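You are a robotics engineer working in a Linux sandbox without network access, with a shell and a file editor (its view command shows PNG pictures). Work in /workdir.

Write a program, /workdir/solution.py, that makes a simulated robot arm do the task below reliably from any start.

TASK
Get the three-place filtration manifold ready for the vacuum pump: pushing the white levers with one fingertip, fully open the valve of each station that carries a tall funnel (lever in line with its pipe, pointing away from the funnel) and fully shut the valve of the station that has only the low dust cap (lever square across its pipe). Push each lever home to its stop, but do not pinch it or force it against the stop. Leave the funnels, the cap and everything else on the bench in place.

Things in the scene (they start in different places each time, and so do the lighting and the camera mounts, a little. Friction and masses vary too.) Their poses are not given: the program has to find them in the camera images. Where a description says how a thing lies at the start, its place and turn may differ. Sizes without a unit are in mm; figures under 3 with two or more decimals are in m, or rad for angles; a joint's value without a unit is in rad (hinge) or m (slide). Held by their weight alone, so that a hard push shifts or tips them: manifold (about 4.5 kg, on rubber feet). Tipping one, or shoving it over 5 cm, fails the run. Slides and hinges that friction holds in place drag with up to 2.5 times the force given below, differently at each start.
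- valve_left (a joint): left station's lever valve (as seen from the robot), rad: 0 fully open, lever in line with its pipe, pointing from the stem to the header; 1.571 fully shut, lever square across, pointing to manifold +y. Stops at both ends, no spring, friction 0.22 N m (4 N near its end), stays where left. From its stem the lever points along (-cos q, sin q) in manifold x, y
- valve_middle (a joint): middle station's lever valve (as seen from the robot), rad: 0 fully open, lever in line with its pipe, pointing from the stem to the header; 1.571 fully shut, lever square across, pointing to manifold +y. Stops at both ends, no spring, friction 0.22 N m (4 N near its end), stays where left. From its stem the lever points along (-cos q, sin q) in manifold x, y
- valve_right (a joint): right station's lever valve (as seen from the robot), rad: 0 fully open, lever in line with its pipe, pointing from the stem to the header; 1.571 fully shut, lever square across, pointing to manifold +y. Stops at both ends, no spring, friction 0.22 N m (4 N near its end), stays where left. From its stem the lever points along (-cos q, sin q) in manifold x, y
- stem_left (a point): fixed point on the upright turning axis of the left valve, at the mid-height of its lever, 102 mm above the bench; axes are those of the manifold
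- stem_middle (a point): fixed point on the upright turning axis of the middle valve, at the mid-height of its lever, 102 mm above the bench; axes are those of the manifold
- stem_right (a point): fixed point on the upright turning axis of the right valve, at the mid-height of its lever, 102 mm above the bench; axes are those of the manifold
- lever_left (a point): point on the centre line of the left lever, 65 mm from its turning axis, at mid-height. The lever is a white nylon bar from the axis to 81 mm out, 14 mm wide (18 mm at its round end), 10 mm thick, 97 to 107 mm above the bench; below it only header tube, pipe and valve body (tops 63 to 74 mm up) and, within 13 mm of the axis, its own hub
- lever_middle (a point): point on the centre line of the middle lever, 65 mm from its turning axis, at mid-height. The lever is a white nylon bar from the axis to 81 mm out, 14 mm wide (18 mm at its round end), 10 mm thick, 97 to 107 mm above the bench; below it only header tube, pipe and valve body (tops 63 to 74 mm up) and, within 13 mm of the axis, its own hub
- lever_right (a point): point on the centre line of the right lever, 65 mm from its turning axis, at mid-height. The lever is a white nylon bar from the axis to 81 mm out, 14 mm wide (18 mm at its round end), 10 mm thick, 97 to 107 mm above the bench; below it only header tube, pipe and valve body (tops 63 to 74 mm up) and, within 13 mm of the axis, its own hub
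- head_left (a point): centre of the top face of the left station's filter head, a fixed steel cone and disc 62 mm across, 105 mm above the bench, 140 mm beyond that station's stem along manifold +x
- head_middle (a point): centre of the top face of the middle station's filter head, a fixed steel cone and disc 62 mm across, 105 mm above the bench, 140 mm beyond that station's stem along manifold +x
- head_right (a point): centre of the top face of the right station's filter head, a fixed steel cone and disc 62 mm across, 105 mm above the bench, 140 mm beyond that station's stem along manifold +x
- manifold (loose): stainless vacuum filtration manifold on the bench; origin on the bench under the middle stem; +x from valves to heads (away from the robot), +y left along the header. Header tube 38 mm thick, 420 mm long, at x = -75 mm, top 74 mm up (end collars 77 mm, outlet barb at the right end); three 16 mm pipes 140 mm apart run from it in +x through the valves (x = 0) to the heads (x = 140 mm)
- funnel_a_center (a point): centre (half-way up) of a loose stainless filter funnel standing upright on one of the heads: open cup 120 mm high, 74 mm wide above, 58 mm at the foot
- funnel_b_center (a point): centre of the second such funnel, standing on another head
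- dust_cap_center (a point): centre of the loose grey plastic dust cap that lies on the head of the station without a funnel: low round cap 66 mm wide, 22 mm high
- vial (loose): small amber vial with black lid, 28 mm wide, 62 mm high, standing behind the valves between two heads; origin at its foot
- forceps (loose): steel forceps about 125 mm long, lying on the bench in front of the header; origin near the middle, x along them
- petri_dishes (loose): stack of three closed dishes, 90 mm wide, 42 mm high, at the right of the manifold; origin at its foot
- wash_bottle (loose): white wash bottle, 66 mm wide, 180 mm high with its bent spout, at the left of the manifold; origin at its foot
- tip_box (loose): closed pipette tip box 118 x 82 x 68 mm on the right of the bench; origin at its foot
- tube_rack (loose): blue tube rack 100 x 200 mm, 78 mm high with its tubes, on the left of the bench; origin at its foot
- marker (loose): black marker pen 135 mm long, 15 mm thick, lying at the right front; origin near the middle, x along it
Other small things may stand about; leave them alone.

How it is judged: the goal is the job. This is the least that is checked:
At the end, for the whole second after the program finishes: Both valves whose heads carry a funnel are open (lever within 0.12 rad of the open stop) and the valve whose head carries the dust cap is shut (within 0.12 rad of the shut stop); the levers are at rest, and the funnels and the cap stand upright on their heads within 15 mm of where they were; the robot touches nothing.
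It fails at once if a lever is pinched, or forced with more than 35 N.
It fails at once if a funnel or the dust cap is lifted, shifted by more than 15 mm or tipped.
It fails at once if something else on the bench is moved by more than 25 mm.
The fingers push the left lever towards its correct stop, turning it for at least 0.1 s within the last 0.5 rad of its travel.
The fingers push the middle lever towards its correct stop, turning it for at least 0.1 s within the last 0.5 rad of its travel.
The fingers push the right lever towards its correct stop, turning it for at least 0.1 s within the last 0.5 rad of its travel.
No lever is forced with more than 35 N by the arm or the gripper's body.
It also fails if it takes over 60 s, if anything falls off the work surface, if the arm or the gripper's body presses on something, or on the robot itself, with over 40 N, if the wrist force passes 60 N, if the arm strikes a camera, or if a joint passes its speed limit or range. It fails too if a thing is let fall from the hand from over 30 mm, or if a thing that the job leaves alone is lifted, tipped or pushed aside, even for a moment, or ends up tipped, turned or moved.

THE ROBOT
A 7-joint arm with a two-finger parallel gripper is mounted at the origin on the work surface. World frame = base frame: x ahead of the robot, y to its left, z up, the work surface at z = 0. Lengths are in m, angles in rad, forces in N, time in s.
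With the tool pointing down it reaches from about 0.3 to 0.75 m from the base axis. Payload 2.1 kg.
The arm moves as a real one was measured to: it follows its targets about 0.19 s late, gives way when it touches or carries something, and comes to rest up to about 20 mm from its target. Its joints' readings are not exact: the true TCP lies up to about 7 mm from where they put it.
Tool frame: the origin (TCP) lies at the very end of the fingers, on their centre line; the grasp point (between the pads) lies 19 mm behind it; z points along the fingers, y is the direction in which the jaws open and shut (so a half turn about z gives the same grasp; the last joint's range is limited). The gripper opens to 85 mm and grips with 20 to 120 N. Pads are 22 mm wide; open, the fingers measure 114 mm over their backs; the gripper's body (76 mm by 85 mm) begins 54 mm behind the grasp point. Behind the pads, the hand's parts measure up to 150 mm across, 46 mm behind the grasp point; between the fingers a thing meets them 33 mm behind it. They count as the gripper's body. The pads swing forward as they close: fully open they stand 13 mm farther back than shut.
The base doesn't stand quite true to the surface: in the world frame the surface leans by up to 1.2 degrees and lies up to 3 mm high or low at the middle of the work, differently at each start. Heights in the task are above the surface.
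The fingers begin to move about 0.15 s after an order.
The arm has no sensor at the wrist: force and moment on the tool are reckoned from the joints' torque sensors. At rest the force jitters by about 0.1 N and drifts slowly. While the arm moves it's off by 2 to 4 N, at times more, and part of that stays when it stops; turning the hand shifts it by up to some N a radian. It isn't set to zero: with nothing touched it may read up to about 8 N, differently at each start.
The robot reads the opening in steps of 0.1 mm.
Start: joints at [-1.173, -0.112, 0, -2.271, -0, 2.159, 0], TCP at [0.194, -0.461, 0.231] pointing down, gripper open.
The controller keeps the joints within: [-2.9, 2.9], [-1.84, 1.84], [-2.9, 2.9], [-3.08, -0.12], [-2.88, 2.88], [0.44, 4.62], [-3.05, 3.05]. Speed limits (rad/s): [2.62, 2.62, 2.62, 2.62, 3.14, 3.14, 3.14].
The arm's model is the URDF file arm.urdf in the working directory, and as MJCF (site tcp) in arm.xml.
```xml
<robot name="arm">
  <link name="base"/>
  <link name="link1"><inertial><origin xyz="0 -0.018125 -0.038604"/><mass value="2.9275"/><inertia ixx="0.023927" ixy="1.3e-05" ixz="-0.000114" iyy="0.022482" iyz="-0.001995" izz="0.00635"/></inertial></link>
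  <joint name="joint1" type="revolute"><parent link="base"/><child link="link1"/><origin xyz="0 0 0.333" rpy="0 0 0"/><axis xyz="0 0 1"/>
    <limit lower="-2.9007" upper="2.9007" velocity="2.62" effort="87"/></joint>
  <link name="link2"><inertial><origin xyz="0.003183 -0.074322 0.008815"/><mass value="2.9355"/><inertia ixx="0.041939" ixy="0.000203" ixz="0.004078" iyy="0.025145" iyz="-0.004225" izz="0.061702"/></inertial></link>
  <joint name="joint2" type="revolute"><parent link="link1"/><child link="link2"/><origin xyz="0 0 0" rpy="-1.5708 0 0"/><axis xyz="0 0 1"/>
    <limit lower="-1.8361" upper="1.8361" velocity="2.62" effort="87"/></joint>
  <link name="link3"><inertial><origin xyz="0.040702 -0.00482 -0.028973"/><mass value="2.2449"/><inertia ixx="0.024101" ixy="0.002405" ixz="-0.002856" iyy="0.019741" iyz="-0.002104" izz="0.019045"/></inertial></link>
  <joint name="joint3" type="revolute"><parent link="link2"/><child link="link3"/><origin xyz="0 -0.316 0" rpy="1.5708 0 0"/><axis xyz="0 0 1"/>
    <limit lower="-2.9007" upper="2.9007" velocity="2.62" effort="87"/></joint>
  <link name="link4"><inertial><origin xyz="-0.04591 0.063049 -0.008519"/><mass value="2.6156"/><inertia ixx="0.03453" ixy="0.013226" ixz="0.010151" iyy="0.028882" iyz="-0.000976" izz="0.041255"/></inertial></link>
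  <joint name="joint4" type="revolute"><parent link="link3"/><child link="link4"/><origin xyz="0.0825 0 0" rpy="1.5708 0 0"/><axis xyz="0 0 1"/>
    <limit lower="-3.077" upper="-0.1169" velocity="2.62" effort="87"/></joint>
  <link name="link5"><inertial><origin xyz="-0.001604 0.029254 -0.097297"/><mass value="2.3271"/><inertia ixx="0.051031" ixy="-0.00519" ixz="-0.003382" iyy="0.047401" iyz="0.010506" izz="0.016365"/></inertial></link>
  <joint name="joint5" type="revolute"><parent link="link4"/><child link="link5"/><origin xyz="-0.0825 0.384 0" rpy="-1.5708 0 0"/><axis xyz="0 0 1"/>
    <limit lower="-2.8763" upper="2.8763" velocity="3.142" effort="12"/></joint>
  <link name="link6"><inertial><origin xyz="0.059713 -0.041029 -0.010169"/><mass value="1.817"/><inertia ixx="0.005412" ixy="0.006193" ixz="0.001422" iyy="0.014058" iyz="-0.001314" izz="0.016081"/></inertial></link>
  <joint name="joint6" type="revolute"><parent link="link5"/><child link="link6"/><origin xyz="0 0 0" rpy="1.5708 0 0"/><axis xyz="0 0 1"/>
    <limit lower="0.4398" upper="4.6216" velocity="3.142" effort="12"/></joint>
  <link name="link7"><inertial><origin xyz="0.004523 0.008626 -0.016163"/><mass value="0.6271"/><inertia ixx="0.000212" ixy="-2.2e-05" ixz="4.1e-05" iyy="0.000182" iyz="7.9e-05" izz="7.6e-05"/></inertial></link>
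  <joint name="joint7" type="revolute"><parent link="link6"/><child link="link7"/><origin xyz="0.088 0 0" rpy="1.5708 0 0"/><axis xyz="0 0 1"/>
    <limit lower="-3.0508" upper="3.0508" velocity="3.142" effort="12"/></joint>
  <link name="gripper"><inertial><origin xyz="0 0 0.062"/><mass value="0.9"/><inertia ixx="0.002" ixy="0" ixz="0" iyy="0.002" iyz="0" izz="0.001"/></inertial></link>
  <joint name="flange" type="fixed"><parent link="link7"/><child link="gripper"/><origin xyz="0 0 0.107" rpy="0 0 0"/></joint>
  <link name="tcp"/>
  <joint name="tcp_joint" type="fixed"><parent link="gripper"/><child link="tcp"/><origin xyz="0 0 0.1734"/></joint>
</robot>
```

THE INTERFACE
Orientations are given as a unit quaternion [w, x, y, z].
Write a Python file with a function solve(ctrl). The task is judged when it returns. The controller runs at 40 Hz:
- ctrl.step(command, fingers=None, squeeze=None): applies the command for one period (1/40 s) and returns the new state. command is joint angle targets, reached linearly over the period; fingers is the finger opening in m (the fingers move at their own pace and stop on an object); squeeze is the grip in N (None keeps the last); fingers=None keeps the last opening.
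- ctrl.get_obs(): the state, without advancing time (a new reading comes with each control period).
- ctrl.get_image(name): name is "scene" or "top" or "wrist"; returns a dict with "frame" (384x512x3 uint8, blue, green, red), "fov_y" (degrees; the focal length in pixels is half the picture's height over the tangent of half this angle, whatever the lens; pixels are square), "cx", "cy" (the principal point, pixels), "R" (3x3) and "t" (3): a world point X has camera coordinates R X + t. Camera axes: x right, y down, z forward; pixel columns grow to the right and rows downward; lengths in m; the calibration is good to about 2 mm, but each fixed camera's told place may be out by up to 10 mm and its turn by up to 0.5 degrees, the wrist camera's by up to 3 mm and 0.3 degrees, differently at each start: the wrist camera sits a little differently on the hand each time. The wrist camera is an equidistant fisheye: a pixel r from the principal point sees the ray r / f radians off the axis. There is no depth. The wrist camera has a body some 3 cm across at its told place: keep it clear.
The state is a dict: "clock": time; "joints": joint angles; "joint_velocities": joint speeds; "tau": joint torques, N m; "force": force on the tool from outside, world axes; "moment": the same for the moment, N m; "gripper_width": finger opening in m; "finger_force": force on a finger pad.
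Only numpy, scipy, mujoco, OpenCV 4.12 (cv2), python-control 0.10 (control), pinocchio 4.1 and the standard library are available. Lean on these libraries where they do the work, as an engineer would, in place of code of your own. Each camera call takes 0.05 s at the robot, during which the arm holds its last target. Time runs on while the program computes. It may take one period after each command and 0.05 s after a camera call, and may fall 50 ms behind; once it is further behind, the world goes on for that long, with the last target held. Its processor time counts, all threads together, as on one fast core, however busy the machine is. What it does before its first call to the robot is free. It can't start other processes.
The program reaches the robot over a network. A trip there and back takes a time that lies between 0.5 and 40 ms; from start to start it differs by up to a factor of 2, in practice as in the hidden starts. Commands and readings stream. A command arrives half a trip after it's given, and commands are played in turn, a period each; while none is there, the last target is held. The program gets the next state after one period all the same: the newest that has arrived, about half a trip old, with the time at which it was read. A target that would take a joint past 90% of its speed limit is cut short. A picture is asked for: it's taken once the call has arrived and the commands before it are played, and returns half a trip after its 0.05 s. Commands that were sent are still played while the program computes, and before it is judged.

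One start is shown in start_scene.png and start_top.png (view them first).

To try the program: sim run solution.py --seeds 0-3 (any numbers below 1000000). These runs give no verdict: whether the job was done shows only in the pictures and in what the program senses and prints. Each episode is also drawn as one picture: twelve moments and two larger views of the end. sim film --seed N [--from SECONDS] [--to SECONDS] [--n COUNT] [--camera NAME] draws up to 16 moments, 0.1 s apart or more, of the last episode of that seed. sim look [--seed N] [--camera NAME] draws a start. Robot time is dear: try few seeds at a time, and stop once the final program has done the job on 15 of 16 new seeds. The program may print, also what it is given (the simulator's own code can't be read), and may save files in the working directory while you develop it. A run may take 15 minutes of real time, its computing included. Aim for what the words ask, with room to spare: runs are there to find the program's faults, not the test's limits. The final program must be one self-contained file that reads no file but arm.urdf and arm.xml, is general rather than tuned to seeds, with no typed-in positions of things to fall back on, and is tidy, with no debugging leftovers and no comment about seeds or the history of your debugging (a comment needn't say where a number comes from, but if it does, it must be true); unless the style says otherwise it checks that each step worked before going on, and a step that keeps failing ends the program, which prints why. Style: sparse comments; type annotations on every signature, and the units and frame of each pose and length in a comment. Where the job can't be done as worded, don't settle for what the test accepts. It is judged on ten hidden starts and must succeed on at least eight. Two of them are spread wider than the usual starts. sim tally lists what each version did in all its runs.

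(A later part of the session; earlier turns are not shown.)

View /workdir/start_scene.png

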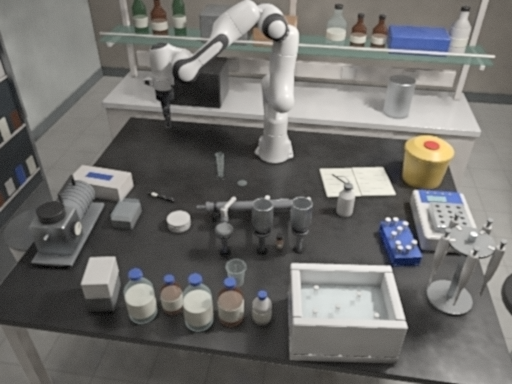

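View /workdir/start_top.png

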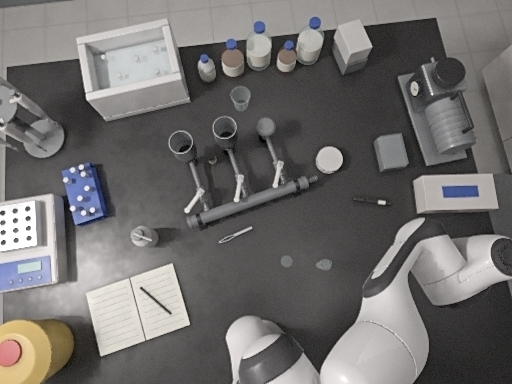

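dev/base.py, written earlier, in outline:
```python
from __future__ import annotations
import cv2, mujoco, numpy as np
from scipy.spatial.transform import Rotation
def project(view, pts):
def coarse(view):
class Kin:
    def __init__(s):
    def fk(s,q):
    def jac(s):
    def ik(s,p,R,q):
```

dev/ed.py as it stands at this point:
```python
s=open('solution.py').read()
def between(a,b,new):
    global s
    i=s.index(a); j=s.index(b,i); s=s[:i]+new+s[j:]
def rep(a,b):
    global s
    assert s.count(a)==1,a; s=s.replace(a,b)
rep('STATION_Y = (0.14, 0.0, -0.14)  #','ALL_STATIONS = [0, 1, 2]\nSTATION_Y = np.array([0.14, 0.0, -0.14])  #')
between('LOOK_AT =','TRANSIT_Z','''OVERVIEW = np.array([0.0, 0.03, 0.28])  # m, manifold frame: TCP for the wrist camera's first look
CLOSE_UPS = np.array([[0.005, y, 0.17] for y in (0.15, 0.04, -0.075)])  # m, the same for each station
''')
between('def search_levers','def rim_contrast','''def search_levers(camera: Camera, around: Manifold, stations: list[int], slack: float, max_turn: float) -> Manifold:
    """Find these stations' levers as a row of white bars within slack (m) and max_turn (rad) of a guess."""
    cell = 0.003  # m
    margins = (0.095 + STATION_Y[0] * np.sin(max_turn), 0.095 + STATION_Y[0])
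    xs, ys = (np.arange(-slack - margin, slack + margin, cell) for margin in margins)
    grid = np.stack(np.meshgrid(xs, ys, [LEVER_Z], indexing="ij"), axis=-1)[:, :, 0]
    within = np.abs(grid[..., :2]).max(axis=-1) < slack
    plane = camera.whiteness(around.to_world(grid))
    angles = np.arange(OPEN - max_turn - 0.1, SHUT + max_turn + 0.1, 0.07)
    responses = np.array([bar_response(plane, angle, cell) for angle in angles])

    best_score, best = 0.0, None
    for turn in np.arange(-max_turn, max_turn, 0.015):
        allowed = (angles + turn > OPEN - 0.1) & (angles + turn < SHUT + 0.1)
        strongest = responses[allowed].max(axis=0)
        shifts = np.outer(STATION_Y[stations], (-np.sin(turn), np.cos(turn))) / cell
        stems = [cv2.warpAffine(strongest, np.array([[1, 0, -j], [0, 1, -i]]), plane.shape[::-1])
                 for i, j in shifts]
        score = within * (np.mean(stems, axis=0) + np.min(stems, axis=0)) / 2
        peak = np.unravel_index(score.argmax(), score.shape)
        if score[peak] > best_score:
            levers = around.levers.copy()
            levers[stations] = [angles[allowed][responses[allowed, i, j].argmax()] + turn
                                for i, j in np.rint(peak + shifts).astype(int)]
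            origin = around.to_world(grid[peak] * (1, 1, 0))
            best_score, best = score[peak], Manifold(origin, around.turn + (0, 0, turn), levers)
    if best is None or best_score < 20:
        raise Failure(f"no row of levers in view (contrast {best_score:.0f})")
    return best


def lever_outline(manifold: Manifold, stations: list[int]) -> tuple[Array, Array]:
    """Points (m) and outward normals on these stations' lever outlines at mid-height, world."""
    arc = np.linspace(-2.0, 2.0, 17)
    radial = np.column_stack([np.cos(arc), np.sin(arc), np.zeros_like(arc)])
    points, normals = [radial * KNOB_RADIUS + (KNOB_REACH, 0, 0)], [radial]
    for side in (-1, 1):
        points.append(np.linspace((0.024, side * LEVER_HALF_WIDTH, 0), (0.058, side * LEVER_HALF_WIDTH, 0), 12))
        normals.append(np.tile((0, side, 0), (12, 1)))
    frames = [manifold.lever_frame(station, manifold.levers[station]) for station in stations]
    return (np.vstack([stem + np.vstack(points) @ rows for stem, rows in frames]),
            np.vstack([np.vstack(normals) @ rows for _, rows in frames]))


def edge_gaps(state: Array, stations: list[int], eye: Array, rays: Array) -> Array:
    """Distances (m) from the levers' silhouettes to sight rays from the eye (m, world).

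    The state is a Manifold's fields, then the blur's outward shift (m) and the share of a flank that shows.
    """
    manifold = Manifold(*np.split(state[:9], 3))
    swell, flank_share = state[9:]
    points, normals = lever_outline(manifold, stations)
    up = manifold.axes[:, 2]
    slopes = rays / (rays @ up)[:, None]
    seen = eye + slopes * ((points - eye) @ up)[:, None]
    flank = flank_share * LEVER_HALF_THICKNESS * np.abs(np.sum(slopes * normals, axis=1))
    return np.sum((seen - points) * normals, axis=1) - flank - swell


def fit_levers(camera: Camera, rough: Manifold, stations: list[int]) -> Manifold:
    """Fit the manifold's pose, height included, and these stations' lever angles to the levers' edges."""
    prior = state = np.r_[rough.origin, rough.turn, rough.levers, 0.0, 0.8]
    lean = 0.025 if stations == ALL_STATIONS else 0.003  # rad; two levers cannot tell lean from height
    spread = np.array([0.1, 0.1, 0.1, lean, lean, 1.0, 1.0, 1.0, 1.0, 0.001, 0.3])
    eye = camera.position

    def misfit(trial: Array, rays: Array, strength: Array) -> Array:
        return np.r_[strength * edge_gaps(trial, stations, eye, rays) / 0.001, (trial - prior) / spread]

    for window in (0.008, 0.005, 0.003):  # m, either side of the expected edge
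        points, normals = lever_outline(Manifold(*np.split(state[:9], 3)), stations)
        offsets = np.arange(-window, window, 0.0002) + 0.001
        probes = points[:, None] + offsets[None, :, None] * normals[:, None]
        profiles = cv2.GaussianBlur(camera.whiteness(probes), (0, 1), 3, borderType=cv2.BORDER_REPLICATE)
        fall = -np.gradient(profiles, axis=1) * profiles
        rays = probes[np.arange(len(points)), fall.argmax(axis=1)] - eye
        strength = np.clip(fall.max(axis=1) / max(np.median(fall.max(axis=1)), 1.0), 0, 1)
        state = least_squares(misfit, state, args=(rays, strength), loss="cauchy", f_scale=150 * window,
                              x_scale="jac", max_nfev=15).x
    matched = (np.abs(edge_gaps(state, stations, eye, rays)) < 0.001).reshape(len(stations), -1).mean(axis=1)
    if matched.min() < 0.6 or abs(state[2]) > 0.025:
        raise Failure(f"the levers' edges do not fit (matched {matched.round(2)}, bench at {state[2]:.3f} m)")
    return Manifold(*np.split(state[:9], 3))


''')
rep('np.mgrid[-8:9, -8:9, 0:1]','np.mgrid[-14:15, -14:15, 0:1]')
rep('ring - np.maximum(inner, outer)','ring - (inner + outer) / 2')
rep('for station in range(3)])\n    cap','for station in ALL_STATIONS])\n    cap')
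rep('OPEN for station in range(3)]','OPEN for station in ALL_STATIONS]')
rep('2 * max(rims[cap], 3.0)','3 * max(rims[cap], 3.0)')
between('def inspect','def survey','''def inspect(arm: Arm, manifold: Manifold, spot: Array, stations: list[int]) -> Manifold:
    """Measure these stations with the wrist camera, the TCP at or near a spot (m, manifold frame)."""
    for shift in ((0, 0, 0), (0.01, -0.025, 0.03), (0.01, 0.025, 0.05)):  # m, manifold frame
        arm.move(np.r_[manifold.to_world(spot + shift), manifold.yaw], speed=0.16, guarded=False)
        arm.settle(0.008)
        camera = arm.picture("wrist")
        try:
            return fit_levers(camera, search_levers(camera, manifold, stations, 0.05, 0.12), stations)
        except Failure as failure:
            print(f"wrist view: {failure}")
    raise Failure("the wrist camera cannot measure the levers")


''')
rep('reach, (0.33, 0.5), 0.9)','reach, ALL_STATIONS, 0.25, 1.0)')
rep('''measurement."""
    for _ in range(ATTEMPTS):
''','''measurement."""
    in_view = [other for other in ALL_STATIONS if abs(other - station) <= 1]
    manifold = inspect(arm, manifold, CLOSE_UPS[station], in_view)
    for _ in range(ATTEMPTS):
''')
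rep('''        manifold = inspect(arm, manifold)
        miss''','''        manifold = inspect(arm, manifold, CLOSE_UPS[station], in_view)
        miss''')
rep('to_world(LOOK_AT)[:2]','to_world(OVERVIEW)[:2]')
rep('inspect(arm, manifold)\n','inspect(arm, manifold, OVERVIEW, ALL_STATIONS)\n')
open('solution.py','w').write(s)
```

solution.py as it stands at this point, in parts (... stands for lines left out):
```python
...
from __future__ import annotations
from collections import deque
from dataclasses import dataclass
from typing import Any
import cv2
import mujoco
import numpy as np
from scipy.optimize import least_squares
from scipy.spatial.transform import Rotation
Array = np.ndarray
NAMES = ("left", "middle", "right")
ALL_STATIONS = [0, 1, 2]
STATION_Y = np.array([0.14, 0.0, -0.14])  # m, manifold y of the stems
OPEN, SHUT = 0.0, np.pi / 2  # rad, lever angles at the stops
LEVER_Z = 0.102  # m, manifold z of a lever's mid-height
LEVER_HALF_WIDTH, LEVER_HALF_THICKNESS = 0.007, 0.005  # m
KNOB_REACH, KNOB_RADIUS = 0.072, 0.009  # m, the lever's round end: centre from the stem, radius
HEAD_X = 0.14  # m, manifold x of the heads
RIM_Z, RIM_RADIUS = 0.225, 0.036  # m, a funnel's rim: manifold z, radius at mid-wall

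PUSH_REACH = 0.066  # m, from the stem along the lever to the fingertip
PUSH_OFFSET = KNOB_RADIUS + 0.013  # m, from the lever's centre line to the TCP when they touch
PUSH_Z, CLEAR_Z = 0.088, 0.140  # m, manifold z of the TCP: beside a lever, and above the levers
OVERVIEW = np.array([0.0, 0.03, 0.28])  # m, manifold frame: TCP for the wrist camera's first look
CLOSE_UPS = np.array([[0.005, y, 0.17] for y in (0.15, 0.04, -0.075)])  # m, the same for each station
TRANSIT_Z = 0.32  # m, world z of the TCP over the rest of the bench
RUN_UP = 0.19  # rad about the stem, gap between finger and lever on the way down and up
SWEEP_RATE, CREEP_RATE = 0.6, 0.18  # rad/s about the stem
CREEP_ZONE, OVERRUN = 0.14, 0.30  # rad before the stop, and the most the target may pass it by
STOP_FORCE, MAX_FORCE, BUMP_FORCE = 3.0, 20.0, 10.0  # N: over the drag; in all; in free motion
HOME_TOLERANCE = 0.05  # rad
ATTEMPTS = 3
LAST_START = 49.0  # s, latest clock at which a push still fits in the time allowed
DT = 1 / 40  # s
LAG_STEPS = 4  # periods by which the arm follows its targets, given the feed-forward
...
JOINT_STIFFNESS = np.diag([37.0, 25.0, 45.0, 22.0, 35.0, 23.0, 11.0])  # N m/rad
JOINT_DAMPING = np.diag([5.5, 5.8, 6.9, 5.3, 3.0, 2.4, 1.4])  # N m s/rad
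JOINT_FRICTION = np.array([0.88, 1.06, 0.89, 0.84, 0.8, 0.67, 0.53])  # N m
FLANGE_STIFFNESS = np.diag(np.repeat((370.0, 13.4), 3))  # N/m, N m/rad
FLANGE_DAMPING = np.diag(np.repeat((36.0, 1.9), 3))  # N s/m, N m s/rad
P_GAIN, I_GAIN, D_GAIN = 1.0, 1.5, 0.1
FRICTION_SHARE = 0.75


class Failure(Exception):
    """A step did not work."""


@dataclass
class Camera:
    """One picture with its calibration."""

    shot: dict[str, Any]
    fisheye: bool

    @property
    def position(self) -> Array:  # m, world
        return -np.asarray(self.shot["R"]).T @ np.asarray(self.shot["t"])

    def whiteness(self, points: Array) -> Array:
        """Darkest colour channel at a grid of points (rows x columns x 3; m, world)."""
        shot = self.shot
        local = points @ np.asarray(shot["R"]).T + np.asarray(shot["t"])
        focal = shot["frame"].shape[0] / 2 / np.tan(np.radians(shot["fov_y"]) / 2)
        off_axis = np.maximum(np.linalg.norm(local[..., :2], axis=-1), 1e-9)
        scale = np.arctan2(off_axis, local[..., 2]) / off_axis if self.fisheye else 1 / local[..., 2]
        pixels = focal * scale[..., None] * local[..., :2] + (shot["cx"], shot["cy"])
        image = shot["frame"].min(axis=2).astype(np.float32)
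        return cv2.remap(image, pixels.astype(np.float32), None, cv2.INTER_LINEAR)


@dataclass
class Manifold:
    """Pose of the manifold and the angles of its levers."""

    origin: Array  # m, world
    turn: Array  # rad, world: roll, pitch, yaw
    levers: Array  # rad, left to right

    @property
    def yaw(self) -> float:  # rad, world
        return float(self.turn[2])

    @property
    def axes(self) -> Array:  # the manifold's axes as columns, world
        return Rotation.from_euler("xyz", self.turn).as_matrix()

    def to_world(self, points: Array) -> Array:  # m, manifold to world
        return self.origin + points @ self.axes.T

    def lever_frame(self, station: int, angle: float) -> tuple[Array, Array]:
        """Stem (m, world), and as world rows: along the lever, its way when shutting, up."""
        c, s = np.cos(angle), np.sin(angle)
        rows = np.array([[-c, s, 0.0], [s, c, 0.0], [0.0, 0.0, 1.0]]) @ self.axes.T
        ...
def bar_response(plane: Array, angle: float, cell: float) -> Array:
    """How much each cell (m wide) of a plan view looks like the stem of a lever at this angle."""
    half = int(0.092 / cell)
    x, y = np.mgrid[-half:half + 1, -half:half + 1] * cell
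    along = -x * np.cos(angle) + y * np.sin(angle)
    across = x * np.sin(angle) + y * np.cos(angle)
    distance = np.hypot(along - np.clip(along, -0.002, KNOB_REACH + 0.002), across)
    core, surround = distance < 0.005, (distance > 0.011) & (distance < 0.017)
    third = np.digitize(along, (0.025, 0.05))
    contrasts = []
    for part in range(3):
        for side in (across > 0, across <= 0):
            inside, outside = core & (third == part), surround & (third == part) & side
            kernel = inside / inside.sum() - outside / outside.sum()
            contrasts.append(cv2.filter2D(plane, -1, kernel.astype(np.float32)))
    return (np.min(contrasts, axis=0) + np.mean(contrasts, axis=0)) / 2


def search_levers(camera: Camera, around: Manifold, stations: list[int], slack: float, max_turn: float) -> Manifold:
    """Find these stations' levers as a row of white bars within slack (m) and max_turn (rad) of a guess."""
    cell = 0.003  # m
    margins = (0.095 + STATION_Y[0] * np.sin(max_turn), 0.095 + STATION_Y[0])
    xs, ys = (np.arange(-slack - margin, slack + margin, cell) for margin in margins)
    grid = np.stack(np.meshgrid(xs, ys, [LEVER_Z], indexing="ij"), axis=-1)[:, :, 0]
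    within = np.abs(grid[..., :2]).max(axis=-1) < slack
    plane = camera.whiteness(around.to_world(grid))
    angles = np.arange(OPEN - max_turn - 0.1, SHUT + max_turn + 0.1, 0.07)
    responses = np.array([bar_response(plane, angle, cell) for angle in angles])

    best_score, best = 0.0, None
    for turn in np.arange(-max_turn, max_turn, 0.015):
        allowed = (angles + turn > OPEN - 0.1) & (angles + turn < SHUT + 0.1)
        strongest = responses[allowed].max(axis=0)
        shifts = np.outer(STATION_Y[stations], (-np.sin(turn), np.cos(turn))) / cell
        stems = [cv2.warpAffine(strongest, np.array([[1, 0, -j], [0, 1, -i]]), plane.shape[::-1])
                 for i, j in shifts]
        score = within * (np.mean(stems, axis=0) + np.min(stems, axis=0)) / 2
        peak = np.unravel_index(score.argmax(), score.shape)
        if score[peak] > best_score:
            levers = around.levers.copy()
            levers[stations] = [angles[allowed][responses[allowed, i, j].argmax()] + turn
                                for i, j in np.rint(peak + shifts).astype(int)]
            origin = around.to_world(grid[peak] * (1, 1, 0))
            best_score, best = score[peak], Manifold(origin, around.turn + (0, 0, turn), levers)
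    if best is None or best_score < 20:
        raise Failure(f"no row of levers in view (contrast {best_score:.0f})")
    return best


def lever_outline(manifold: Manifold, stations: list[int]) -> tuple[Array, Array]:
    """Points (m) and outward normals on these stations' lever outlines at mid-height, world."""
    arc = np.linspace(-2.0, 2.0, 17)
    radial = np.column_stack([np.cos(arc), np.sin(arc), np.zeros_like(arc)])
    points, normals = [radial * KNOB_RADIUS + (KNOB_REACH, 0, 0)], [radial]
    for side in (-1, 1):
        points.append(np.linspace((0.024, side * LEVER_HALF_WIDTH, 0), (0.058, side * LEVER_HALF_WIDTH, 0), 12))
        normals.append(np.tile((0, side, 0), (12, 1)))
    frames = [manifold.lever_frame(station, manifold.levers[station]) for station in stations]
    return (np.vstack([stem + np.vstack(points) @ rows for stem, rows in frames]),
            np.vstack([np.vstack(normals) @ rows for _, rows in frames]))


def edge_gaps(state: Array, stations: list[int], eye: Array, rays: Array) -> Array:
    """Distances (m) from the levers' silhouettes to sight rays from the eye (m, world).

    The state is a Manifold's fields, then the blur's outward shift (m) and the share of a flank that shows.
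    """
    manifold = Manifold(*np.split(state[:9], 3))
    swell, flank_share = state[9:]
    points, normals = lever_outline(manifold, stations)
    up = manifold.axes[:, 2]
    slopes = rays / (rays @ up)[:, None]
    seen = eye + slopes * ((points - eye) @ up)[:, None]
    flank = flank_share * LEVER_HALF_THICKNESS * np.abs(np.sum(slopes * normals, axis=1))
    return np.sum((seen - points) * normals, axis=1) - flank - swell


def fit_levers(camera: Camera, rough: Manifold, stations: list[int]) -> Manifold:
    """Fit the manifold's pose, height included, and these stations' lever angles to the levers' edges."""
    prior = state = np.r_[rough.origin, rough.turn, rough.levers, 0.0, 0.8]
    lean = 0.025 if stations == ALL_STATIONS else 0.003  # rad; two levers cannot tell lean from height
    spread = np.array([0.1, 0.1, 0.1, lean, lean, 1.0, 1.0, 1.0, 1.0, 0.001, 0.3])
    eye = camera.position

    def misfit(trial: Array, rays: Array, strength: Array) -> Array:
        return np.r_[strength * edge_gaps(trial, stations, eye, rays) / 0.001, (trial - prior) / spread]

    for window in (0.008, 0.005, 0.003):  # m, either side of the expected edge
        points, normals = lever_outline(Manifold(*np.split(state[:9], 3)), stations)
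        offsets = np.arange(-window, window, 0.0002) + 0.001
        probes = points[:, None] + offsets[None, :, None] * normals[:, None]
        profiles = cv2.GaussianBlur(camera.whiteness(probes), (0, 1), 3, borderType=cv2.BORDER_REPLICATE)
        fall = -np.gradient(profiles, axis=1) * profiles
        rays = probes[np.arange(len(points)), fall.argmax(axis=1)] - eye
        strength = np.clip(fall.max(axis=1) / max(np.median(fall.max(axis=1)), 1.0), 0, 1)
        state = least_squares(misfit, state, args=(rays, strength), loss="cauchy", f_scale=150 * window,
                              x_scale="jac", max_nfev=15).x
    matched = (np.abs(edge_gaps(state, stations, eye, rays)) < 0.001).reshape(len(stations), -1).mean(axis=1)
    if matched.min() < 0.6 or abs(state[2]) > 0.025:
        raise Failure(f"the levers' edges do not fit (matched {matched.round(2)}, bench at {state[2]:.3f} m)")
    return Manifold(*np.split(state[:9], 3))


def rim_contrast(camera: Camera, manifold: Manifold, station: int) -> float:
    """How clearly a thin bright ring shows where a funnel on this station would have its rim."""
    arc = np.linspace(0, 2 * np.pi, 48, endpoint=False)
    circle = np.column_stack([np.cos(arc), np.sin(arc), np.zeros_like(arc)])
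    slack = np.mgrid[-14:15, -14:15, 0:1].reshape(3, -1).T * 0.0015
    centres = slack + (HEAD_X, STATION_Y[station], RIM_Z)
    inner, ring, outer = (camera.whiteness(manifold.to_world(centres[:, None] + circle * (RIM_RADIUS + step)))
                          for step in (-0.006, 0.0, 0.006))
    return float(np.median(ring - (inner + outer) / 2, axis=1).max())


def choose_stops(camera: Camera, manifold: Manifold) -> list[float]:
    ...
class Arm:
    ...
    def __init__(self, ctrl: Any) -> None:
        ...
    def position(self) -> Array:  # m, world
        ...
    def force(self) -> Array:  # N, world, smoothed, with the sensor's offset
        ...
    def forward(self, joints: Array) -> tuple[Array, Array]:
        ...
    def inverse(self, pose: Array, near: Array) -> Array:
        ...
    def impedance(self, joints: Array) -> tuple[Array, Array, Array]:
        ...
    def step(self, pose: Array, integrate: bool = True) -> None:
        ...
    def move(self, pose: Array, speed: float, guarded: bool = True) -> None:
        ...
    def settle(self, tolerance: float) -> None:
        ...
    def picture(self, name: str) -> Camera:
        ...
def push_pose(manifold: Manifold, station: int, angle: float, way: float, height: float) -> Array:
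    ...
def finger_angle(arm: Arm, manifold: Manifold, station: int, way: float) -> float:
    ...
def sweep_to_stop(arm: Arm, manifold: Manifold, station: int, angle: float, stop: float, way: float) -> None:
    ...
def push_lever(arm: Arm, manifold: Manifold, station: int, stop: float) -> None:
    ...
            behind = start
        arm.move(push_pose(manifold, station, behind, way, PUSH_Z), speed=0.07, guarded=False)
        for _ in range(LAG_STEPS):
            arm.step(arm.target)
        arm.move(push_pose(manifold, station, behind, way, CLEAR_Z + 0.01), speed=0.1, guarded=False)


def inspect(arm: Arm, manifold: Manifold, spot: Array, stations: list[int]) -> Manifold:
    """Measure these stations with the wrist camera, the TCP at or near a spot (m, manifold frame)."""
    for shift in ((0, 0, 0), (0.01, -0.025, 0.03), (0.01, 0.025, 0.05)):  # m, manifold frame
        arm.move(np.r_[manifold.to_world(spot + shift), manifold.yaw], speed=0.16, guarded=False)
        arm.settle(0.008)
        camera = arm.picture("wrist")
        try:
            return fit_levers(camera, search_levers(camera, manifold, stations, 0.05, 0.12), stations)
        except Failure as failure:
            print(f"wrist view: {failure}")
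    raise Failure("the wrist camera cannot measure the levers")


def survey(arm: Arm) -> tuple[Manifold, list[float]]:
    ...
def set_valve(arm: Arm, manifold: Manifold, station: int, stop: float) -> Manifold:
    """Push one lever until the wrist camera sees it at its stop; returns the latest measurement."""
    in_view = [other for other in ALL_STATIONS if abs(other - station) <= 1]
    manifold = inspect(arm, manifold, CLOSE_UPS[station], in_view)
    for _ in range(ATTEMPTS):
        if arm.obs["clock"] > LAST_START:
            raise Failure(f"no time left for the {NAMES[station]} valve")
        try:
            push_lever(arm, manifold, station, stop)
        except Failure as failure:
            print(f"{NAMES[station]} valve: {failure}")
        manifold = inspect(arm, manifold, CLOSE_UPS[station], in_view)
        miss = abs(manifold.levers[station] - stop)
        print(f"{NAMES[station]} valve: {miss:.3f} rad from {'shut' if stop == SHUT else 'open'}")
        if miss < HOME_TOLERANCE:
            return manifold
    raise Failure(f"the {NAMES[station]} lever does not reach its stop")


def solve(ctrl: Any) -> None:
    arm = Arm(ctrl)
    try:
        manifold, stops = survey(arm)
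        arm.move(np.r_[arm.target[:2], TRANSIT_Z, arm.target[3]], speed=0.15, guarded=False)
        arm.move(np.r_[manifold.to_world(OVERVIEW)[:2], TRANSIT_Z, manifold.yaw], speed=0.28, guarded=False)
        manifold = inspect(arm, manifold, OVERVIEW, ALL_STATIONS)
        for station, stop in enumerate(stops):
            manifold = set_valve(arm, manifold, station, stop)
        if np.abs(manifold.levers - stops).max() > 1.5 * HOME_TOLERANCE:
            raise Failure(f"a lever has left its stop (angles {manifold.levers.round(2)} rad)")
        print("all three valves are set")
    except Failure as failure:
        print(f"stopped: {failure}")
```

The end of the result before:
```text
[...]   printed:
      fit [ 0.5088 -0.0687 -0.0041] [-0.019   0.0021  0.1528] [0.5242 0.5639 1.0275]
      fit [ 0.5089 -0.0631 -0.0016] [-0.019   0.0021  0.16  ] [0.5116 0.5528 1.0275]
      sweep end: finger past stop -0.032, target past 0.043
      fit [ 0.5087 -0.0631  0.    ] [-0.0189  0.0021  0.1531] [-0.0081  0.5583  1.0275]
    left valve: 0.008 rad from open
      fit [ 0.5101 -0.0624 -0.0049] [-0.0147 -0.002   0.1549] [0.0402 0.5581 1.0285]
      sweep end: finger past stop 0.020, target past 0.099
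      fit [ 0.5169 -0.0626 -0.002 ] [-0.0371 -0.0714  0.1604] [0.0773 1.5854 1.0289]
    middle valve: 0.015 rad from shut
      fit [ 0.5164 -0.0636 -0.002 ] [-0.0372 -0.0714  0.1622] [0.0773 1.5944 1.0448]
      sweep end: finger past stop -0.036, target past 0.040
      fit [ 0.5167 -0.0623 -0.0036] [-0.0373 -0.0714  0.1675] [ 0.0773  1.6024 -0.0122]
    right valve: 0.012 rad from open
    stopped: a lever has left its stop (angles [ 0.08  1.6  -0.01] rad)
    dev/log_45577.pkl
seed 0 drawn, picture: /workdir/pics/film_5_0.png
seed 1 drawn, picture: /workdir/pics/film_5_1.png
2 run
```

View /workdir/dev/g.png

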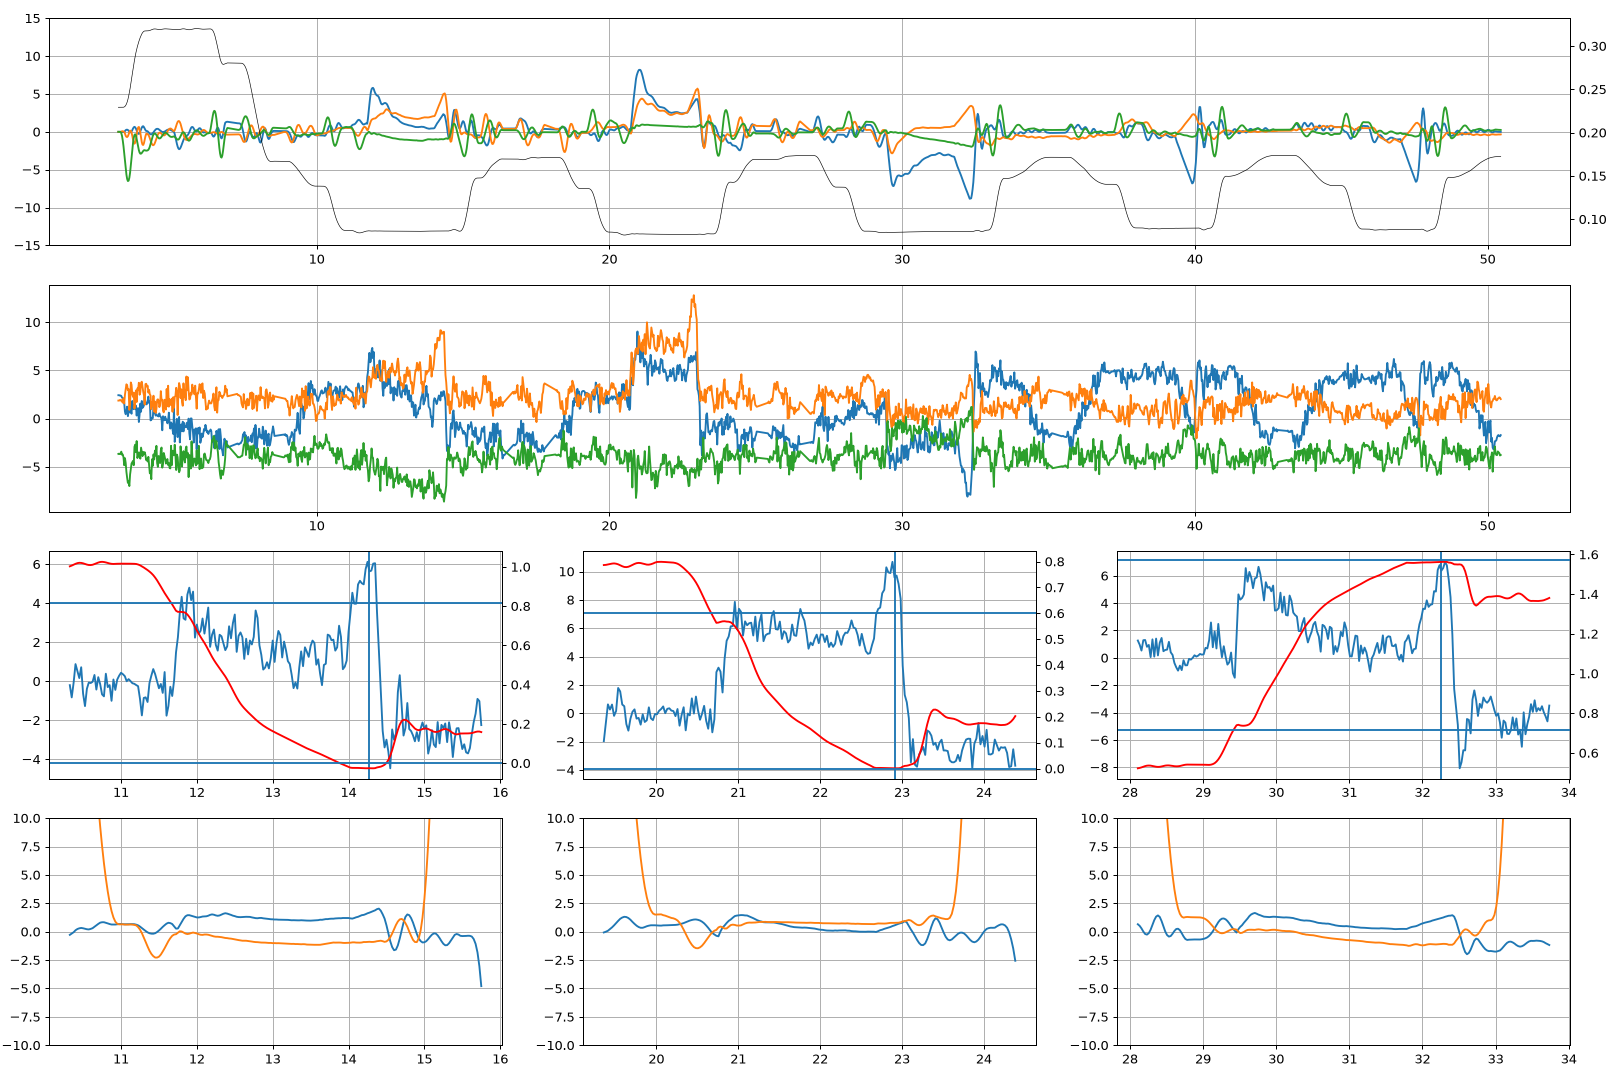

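```bash
cd /workdir; cat > dev/ov.py <<'E'
import sys; sys.path.insert(0,'.'); sys.path.insert(0,'dev')
from solution import *; import pickle; from base import project
out=[]
for a in sys.argv[1:]:
    f,i=a.split(':'); L=pickle.load(open(f'dev/log_{f}.pkl','rb')); v,r,s=L['shots'][int(i)]; v['fisheye']=True
    m=Manifold(*L['fits'][int(i)]); im=cv2.resize(v['frame'],None,fx=4,fy=4,interpolation=cv2.INTER_CUBIC)
    for u in project(v,lever_outline(m,s)[0]): cv2.circle(im,tuple(np.rint(u*4+1.5).astype(int)),2,(0,0,255),-1)
    out.append(im[380:1000])
cv2.imwrite('dev/m.png',np.vstack(out))
E
python dev/ov.py 242797:3 242797:6 45577:4
```

View /workdir/dev/m.png

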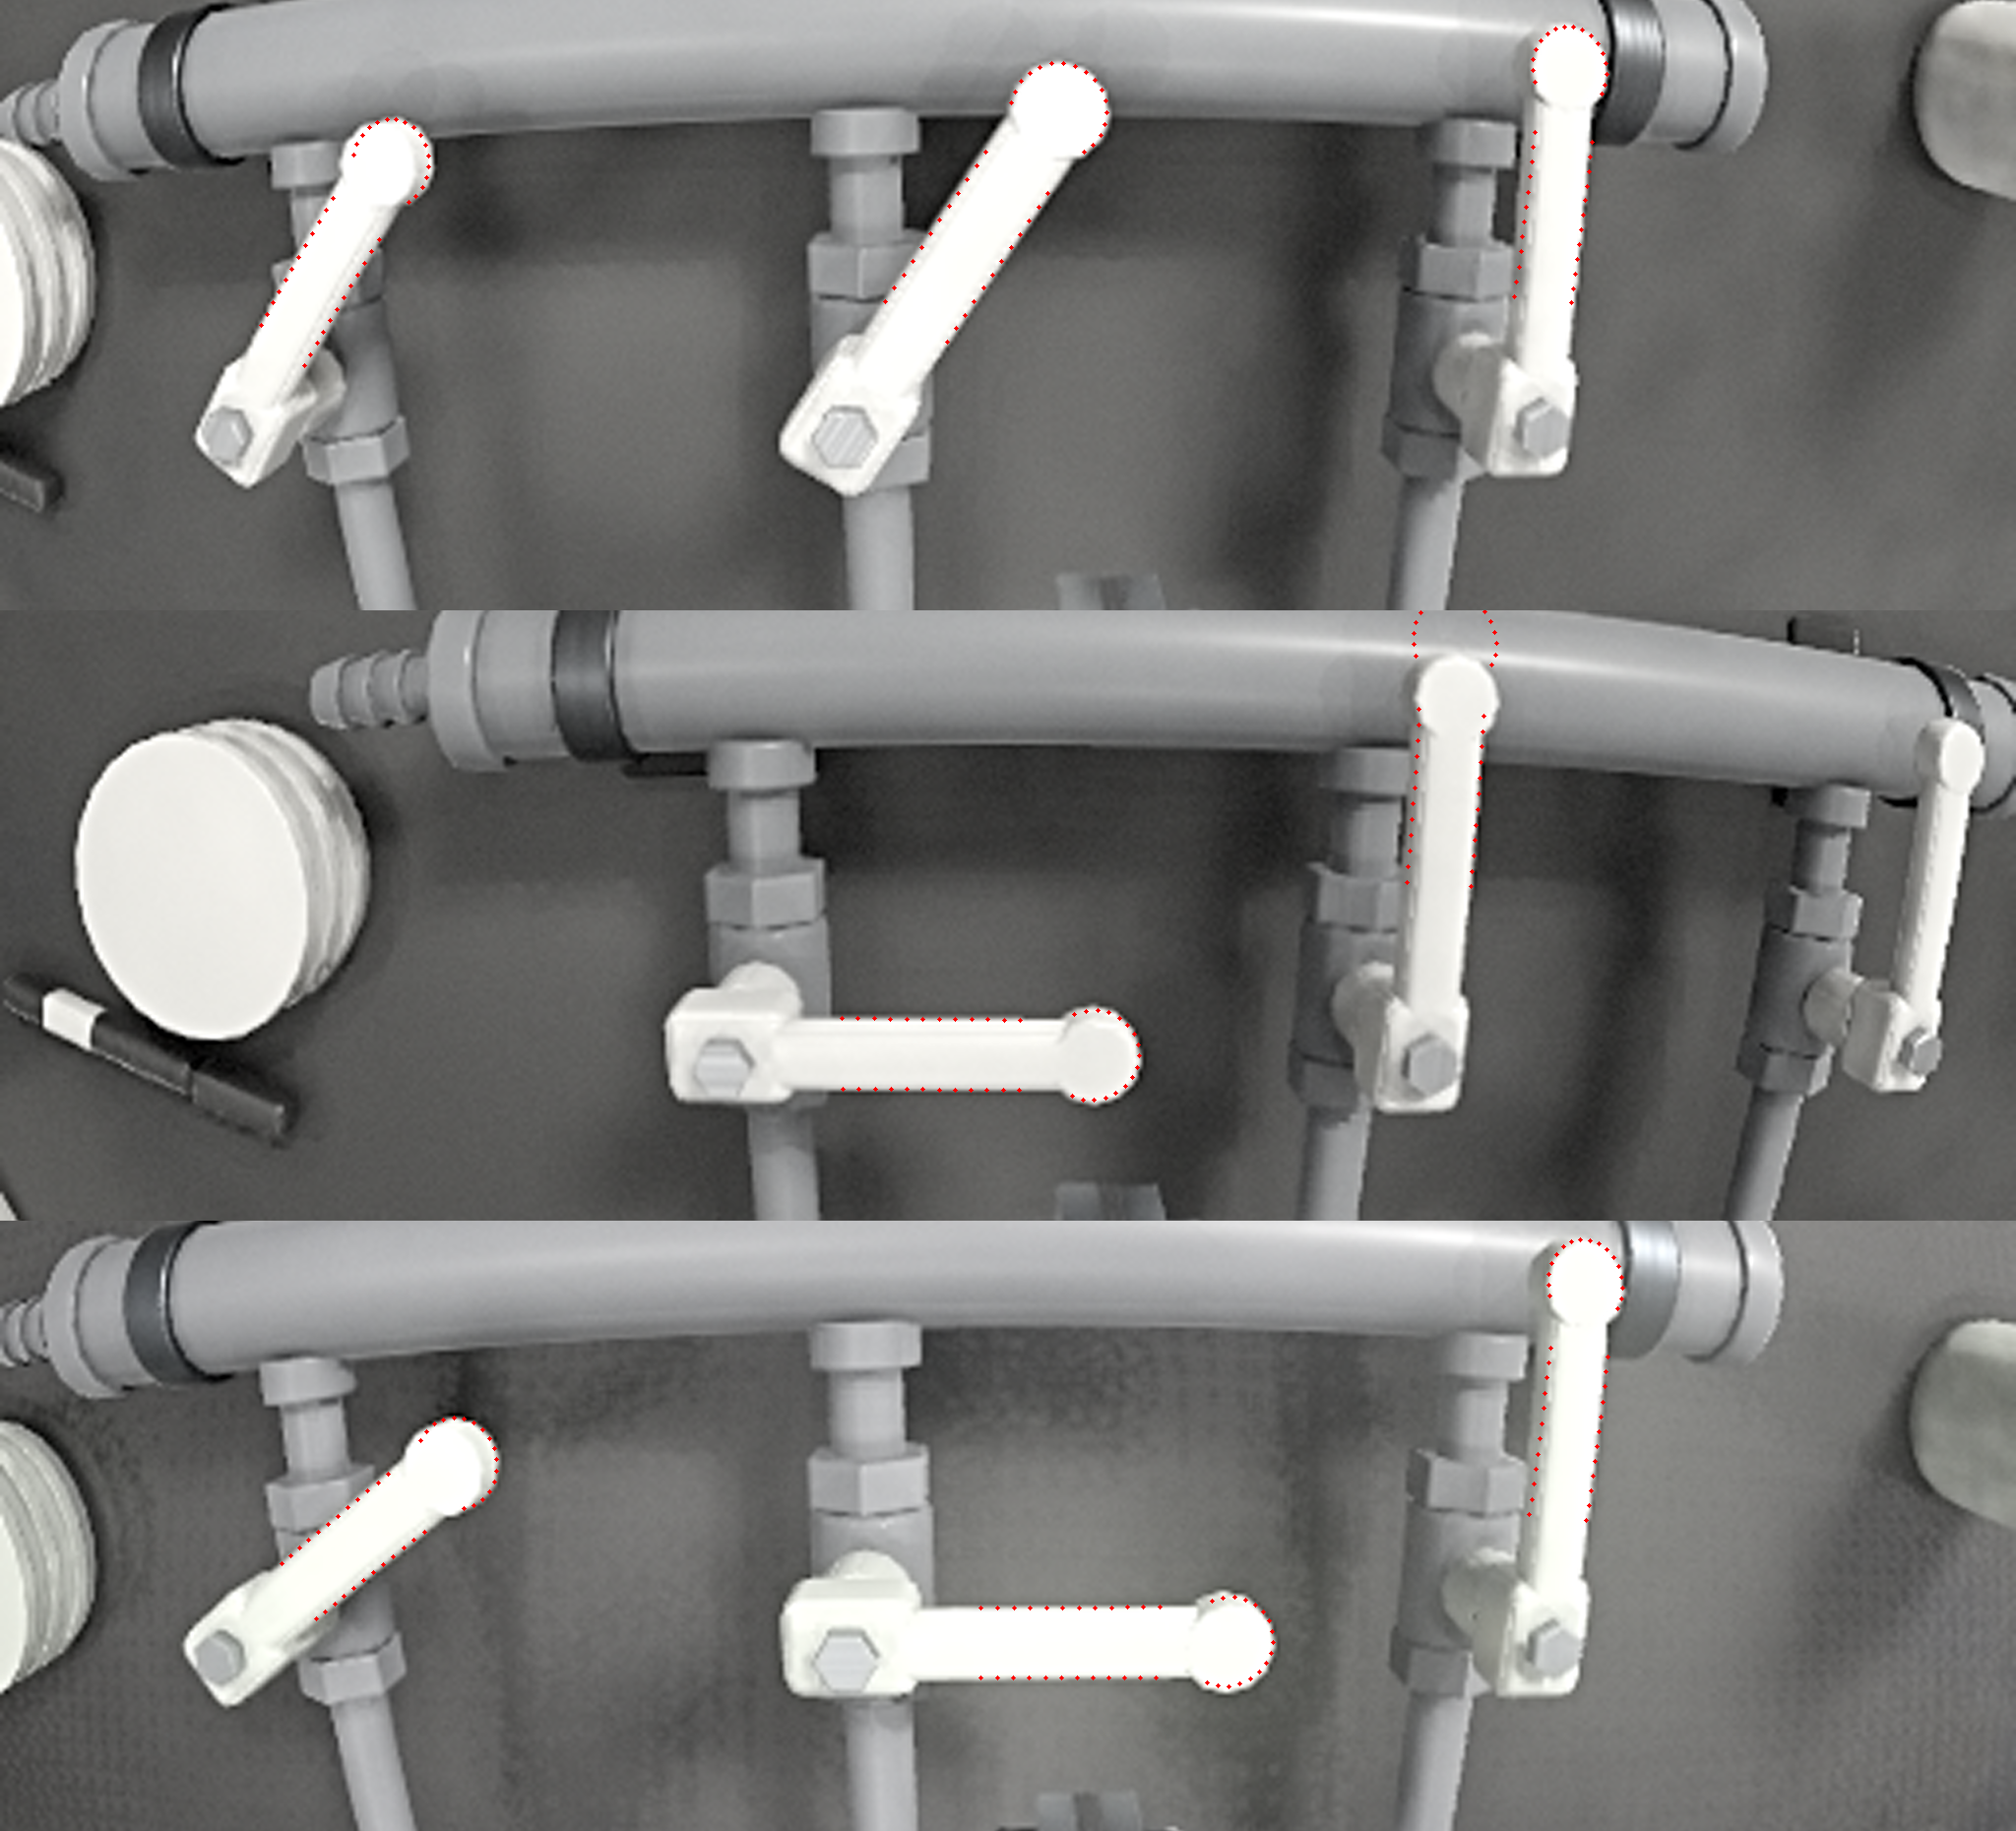

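```bash
cd /workdir; cat > dev/ed4.py <<'E'
exec(open('dev/ed.py').read().split("rep('STATION_Y")[0])
between('    half = int(0.092','def search_levers','''    half = int(0.094 / cell)
    x, y = np.mgrid[-half:half + 1, -half:half + 1] * cell
    along = -x * np.cos(angle) + y * np.sin(angle)
    across = x * np.sin(angle) + y * np.cos(angle)
    distance = np.hypot(along - np.clip(along, -0.004, KNOB_REACH + 0.002), across)
    core = (distance < 0.005) & (along > 0.008)  # leaves out the grey nut on the stem
    surround = (distance > 0.011) & (distance < 0.017)
    inner, outer = along < 0.04, along >= 0.04
    pairs = [(part, part & side) for part in (inner, outer) for side in (across > 0, across <= 0)]
    pairs += [(along < 0.02, along < -0.012), (along > KNOB_REACH - 0.003, along > KNOB_REACH + 0.01)]
    contrasts = []
    for bar, beside in pairs:
        inside, outside = core & bar, surround & beside
        kernel = inside / inside.sum() - outside / outside.sum()
        contrasts.append(cv2.filter2D(plane, -1, kernel.astype(np.float32)))
    return (np.min(contrasts, axis=0) + np.mean(contrasts, axis=0)) / 2


''')
between('def lever_outline','def rim_contrast','''def lever_outline(manifold: Manifold, stations: list[int]) -> tuple[Array, Array]:
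    """Points (m) and outward normals, world, at mid-height: per lever, its knob and then each side."""
    arc = np.linspace(-1.7, 1.7, OUTLINE_POINTS)
    radial = np.column_stack([np.cos(arc), np.sin(arc), np.zeros_like(arc)])
    points, normals = [radial * KNOB_RADIUS + (KNOB_REACH, 0, 0)], [radial]
    for side in (-1, 1):
        edge = side * LEVER_HALF_WIDTH
        points.append(np.linspace((0.022, edge, 0), (0.058, edge, 0), OUTLINE_POINTS))
        normals.append(np.tile((0, side, 0), (OUTLINE_POINTS, 1)))
    frames = [manifold.lever_frame(station, manifold.levers[station]) for station in stations]
    return (np.vstack([stem + np.vstack(points) @ rows for stem, rows in frames]),
            np.vstack([np.vstack(normals) @ rows for _, rows in frames]))


def edge_errors(manifold: Manifold, stations: list[int], eye: Array, rays: Array) -> Array:
    """Distances, in standard deviations, from the levers' silhouettes to rays from the eye (m, world)."""
    points, normals = lever_outline(manifold, stations)
    up = manifold.axes[:, 2]
    slopes = rays / (rays @ up)[:, None]
    gaps = np.sum((eye + slopes * ((points - eye) @ up)[:, None] - points) * normals, axis=1)
    # The far side shows its top edge. The near side may show its top or bottom edge, as the light falls.
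    flank = 0.8 * LEVER_HALF_THICKNESS * np.sum(slopes * normals, axis=1)
    near = np.maximum(-flank, 0)
    return (gaps - np.maximum(flank, 0) - 0.6 * near) / np.hypot(0.0005, near)


def fit_levers(camera: Camera, rough: Manifold, stations: list[int], prior: Array, spread: Array) -> Manifold:
    """Fit the manifold's pose and these stations' levers to their edges, its turn held to prior +-spread (rad)."""
    start = state = np.r_[rough.origin, rough.turn, rough.levers]
    eye = camera.position

    def misfit(trial: Array, rays: Array, strength: Array, cutoff: float) -> Array:
        errors = edge_errors(Manifold(*np.split(trial, 3)), stations, eye, rays)
        return np.r_[strength * cutoff * np.arctan(errors / cutoff), (trial[3:6] - prior) / spread, trial - start]

    for window in (0.008, 0.006, 0.004, 0.004):  # m, either side of the expected edge
        points, normals = lever_outline(Manifold(*np.split(state, 3)), stations)
        offsets = np.arange(-window, window, 0.0002) + 0.001
        probes = points[:, None] + offsets[None, :, None] * normals[:, None]
        profiles = cv2.GaussianBlur(camera.whiteness(probes), (0, 1), 3, borderType=cv2.BORDER_REPLICATE)
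        fall = -np.gradient(profiles, axis=1) * profiles
        rays = probes[np.arange(len(points)), fall.argmax(axis=1)] - eye
        strength = 0.5 * np.clip(fall.max(axis=1) / max(np.median(fall.max(axis=1)), 1.0), 0, 1)
        state = least_squares(misfit, state, args=(rays, strength, window / 0.002), x_scale="jac", max_nfev=8).x
    fitted = Manifold(*np.split(state, 3))
    matched = (np.abs(edge_errors(fitted, stations, eye, rays)) < 2.5).reshape(-1, OUTLINE_POINTS).mean(axis=1)
    if matched.min() < 0.5 or abs(fitted.origin[2]) > 0.025:
        raise Failure(f"the levers' edges do not fit (matched {matched.round(2)}, bench at {state[2]:.3f} m)")
    return fitted


def measure(camera: Camera, known: Manifold, view: View) -> Manifold:
    """Improve what is known of the manifold from one wrist picture."""
    rough = search_levers(camera, known, view.stations, view.slack, 2 * view.spread[2])
    return fit_levers(camera, rough, view.stations, known.turn, np.array(view.spread))


''')
between('OVERVIEW =','TRANSIT_Z','')
rep('\nPUSH_REACH =','OUTLINE_POINTS = 14  # per edge of a lever\n\nPUSH_REACH =')
rep('''@dataclass
class Camera:''','''@dataclass
class View:
    """A look with the wrist camera, and how far it may correct what was known before."""

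    spot: tuple[float, float, float]  # m, manifold frame: where the TCP goes
    stations: list[int]  # in the picture
    slack: float  # m
    spread: tuple[float, float, float]  # rad: roll, pitch, yaw


# The joints' reading errors change across the bench, so each lever is measured again from close by.
OVERVIEW = View((0.0, 0.03, 0.28), ALL_STATIONS, 0.05, (0.015, 0.005, 0.06))
CLOSE_UPS = [View((0.005, y, 0.17), stations, 0.02, (0.001, 0.001, 0.005))
             for y, stations in ((0.15, [0, 1]), (0.04, ALL_STATIONS), (-0.075, [1, 2]))]


@dataclass
class Camera:''')
rep('np.arange(-max_turn, max_turn, 0.015)','np.linspace(-max_turn, max_turn, 1 + 2 * round(max_turn / 0.015))')
rep('spot: Array, stations: list[int]) -> Manifold:\n    """Measure these stations with the wrist camera, the TCP at or near a spot (m, manifold frame)."""','view: View) -> Manifold:\n    """Go and measure the manifold with the wrist camera, from spots nearby if a picture will not do."""')
rep('to_world(spot + shift)','to_world(np.add(view.spot, shift))')
rep('fit_levers(camera, search_levers(camera, manifold, stations, 0.05, 0.12), stations)','measure(camera, manifold, view)')
rep('''    in_view = [other for other in ALL_STATIONS if abs(other - station) <= 1]\n''','')
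s=s.replace('CLOSE_UPS[station], in_view','CLOSE_UPS[station]')
rep('OVERVIEW, ALL_STATIONS)','OVERVIEW)')
rep('to_world(OVERVIEW)','to_world(np.array(OVERVIEW.spot))')
open('solution.py','w').write(s)
E
python dev/ed4.py
cat > dev/replay.py <<'E'
import sys; sys.path.insert(0,'.')
from solution import *; import pickle,glob,time
np.set_printoptions(precision=4,suppress=True,linewidth=200); cv2.setNumThreads(1)
for f in sys.argv[1:] or sorted(glob.glob('dev/log_*')):
    L=pickle.load(open(f,'rb')); print(f); m=Manifold(*L['shots'][0][1]); m.turn[2]+=0.04; m.origin+=0.015*np.array([1,-1,0])
    for n,(v,r,s) in enumerate(L['shots']):
        view=OVERVIEW if n==0 else [w for w in CLOSE_UPS if w.stations==s][0]; c=Camera(v,True); t=time.process_time()
        try:
            k=m; m=measure(c,m,view); t=time.process_time()-t
            r=search_levers(c,k,view.stations,view.slack,2*view.spread[2])
            print(' ',m.to_world(np.array([0,0,.102])),m.turn,m.levers,'coarse err',(1000*(r.to_world(np.array([0,0,.102]))-m.to_world(np.array([0,0,.102])))).round(),np.abs(r.levers-m.levers).max().round(2),round(t,2))
        except Failure as e: print(e)
E
export OMP_NUM_THREADS=1 OPENBLAS_NUM_THREADS=1; python dev/replay.py
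```

```text
dev/log_234756.pkl
  [ 0.5238 -0.1242  0.1034] [-0.0096 -0.0002 -0.5116] [0.8046 0.5944 0.7134] coarse err [ 0. -2. -1.] 0.06 0.51
  [ 0.5243 -0.1178  0.1062] [-0.0096 -0.0002 -0.5115] [0.8024 0.5956 0.7134] coarse err [ 1. -4. -3.] 0.01 0.38
  [ 0.524  -0.1175  0.1063] [-0.0096 -0.0002 -0.5119] [0.8062 0.5978 0.7134] coarse err [-1. -3. -0.] 0.06 0.39
  [ 0.5239 -0.1181  0.1055] [-0.0096 -0.0002 -0.5105] [0.0037 0.5984 0.7134] coarse err [1. 0. 1.] 0.03 0.4
the levers' edges do not fit (matched [0.64 0.29 1.   1.   1.   1.   0.86 1.   1.  ], bench at 0.001 m)
the levers' edges do not fit (matched [0.86 0.29 1.   1.   1.   1.   0.86 1.   1.  ], bench at 0.002 m)
the levers' edges do not fit (matched [0.64 0.   1.   1.   1.   1.  ], bench at -0.009 m)
dev/log_242797.pkl
  [ 0.5238 -0.1239  0.1034] [-0.01   -0.0002 -0.512 ] [0.8046 0.5926 0.7118] coarse err [ 0. -2. -1.] 0.06 0.54
  [ 0.5242 -0.1176  0.1064] [-0.01   -0.0002 -0.512 ] [0.8017 0.596  0.7118] coarse err [ 2. -4. -3.] 0.01 0.43
  [ 0.5238 -0.118   0.1052] [-0.0101 -0.0002 -0.5106] [0.0065 0.5971 0.7118] coarse err [-2.  2.  1.] 0.04 0.43
the levers' edges do not fit (matched [0.71 0.07 1.   1.   1.   1.   0.93 1.   1.  ], bench at 0.002 m)
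the levers' edges do not fit (matched [0.79 0.14 1.   1.   1.   1.   0.86 1.   1.  ], bench at 0.000 m)
the levers' edges do not fit (matched [0.79 0.   1.   1.   1.   1.  ], bench at -0.010 m)
the levers' edges do not fit (matched [0.36 0.07 1.   1.   1.   1.  ], bench at -0.011 m)
the levers' edges do not fit (matched [0.36 0.14 1.   1.   1.   1.  ], bench at -0.011 m)
the levers' edges do not fit (matched [0.36 0.21 1.   1.   1.   1.  ], bench at -0.010 m)
dev/log_45577.pkl
  [ 0.5092 -0.0676  0.0991] [-0.0112 -0.      0.1524] [0.5244 0.5737 1.0299] coarse err [ 2. -2.  3.] 0.03 0.59
  [ 0.509  -0.0629  0.1015] [-0.0112 -0.      0.154 ] [0.5218 0.568  1.0299] coarse err [ 3. -1. -2.] 0.02 0.44
  [ 0.5092 -0.0626  0.1026] [-0.0113 -0.      0.1524] [0.0148 0.5628 1.0299] coarse err [-0.  3. -1.] 0.04 0.44
the levers' edges do not fit (matched [0.93 0.   1.   1.   1.   1.   0.93 1.   1.  ], bench at -0.004 m)
the levers' edges do not fit (matched [0.57 0.   1.   1.   1.   1.   1.   1.   1.  ], bench at -0.003 m)
  [ 0.5122 -0.0602  0.0953] [-0.0112 -0.      0.1519] [0.0148 1.5572 1.0179] coarse err [-5. -3.  7.] 0.14 0.45
  [ 0.5118 -0.061   0.0973] [-0.0112 -0.      0.1517] [ 0.0148  1.5538 -0.0076] coarse err [-2.  0. -2.] 0.05 0.43
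```

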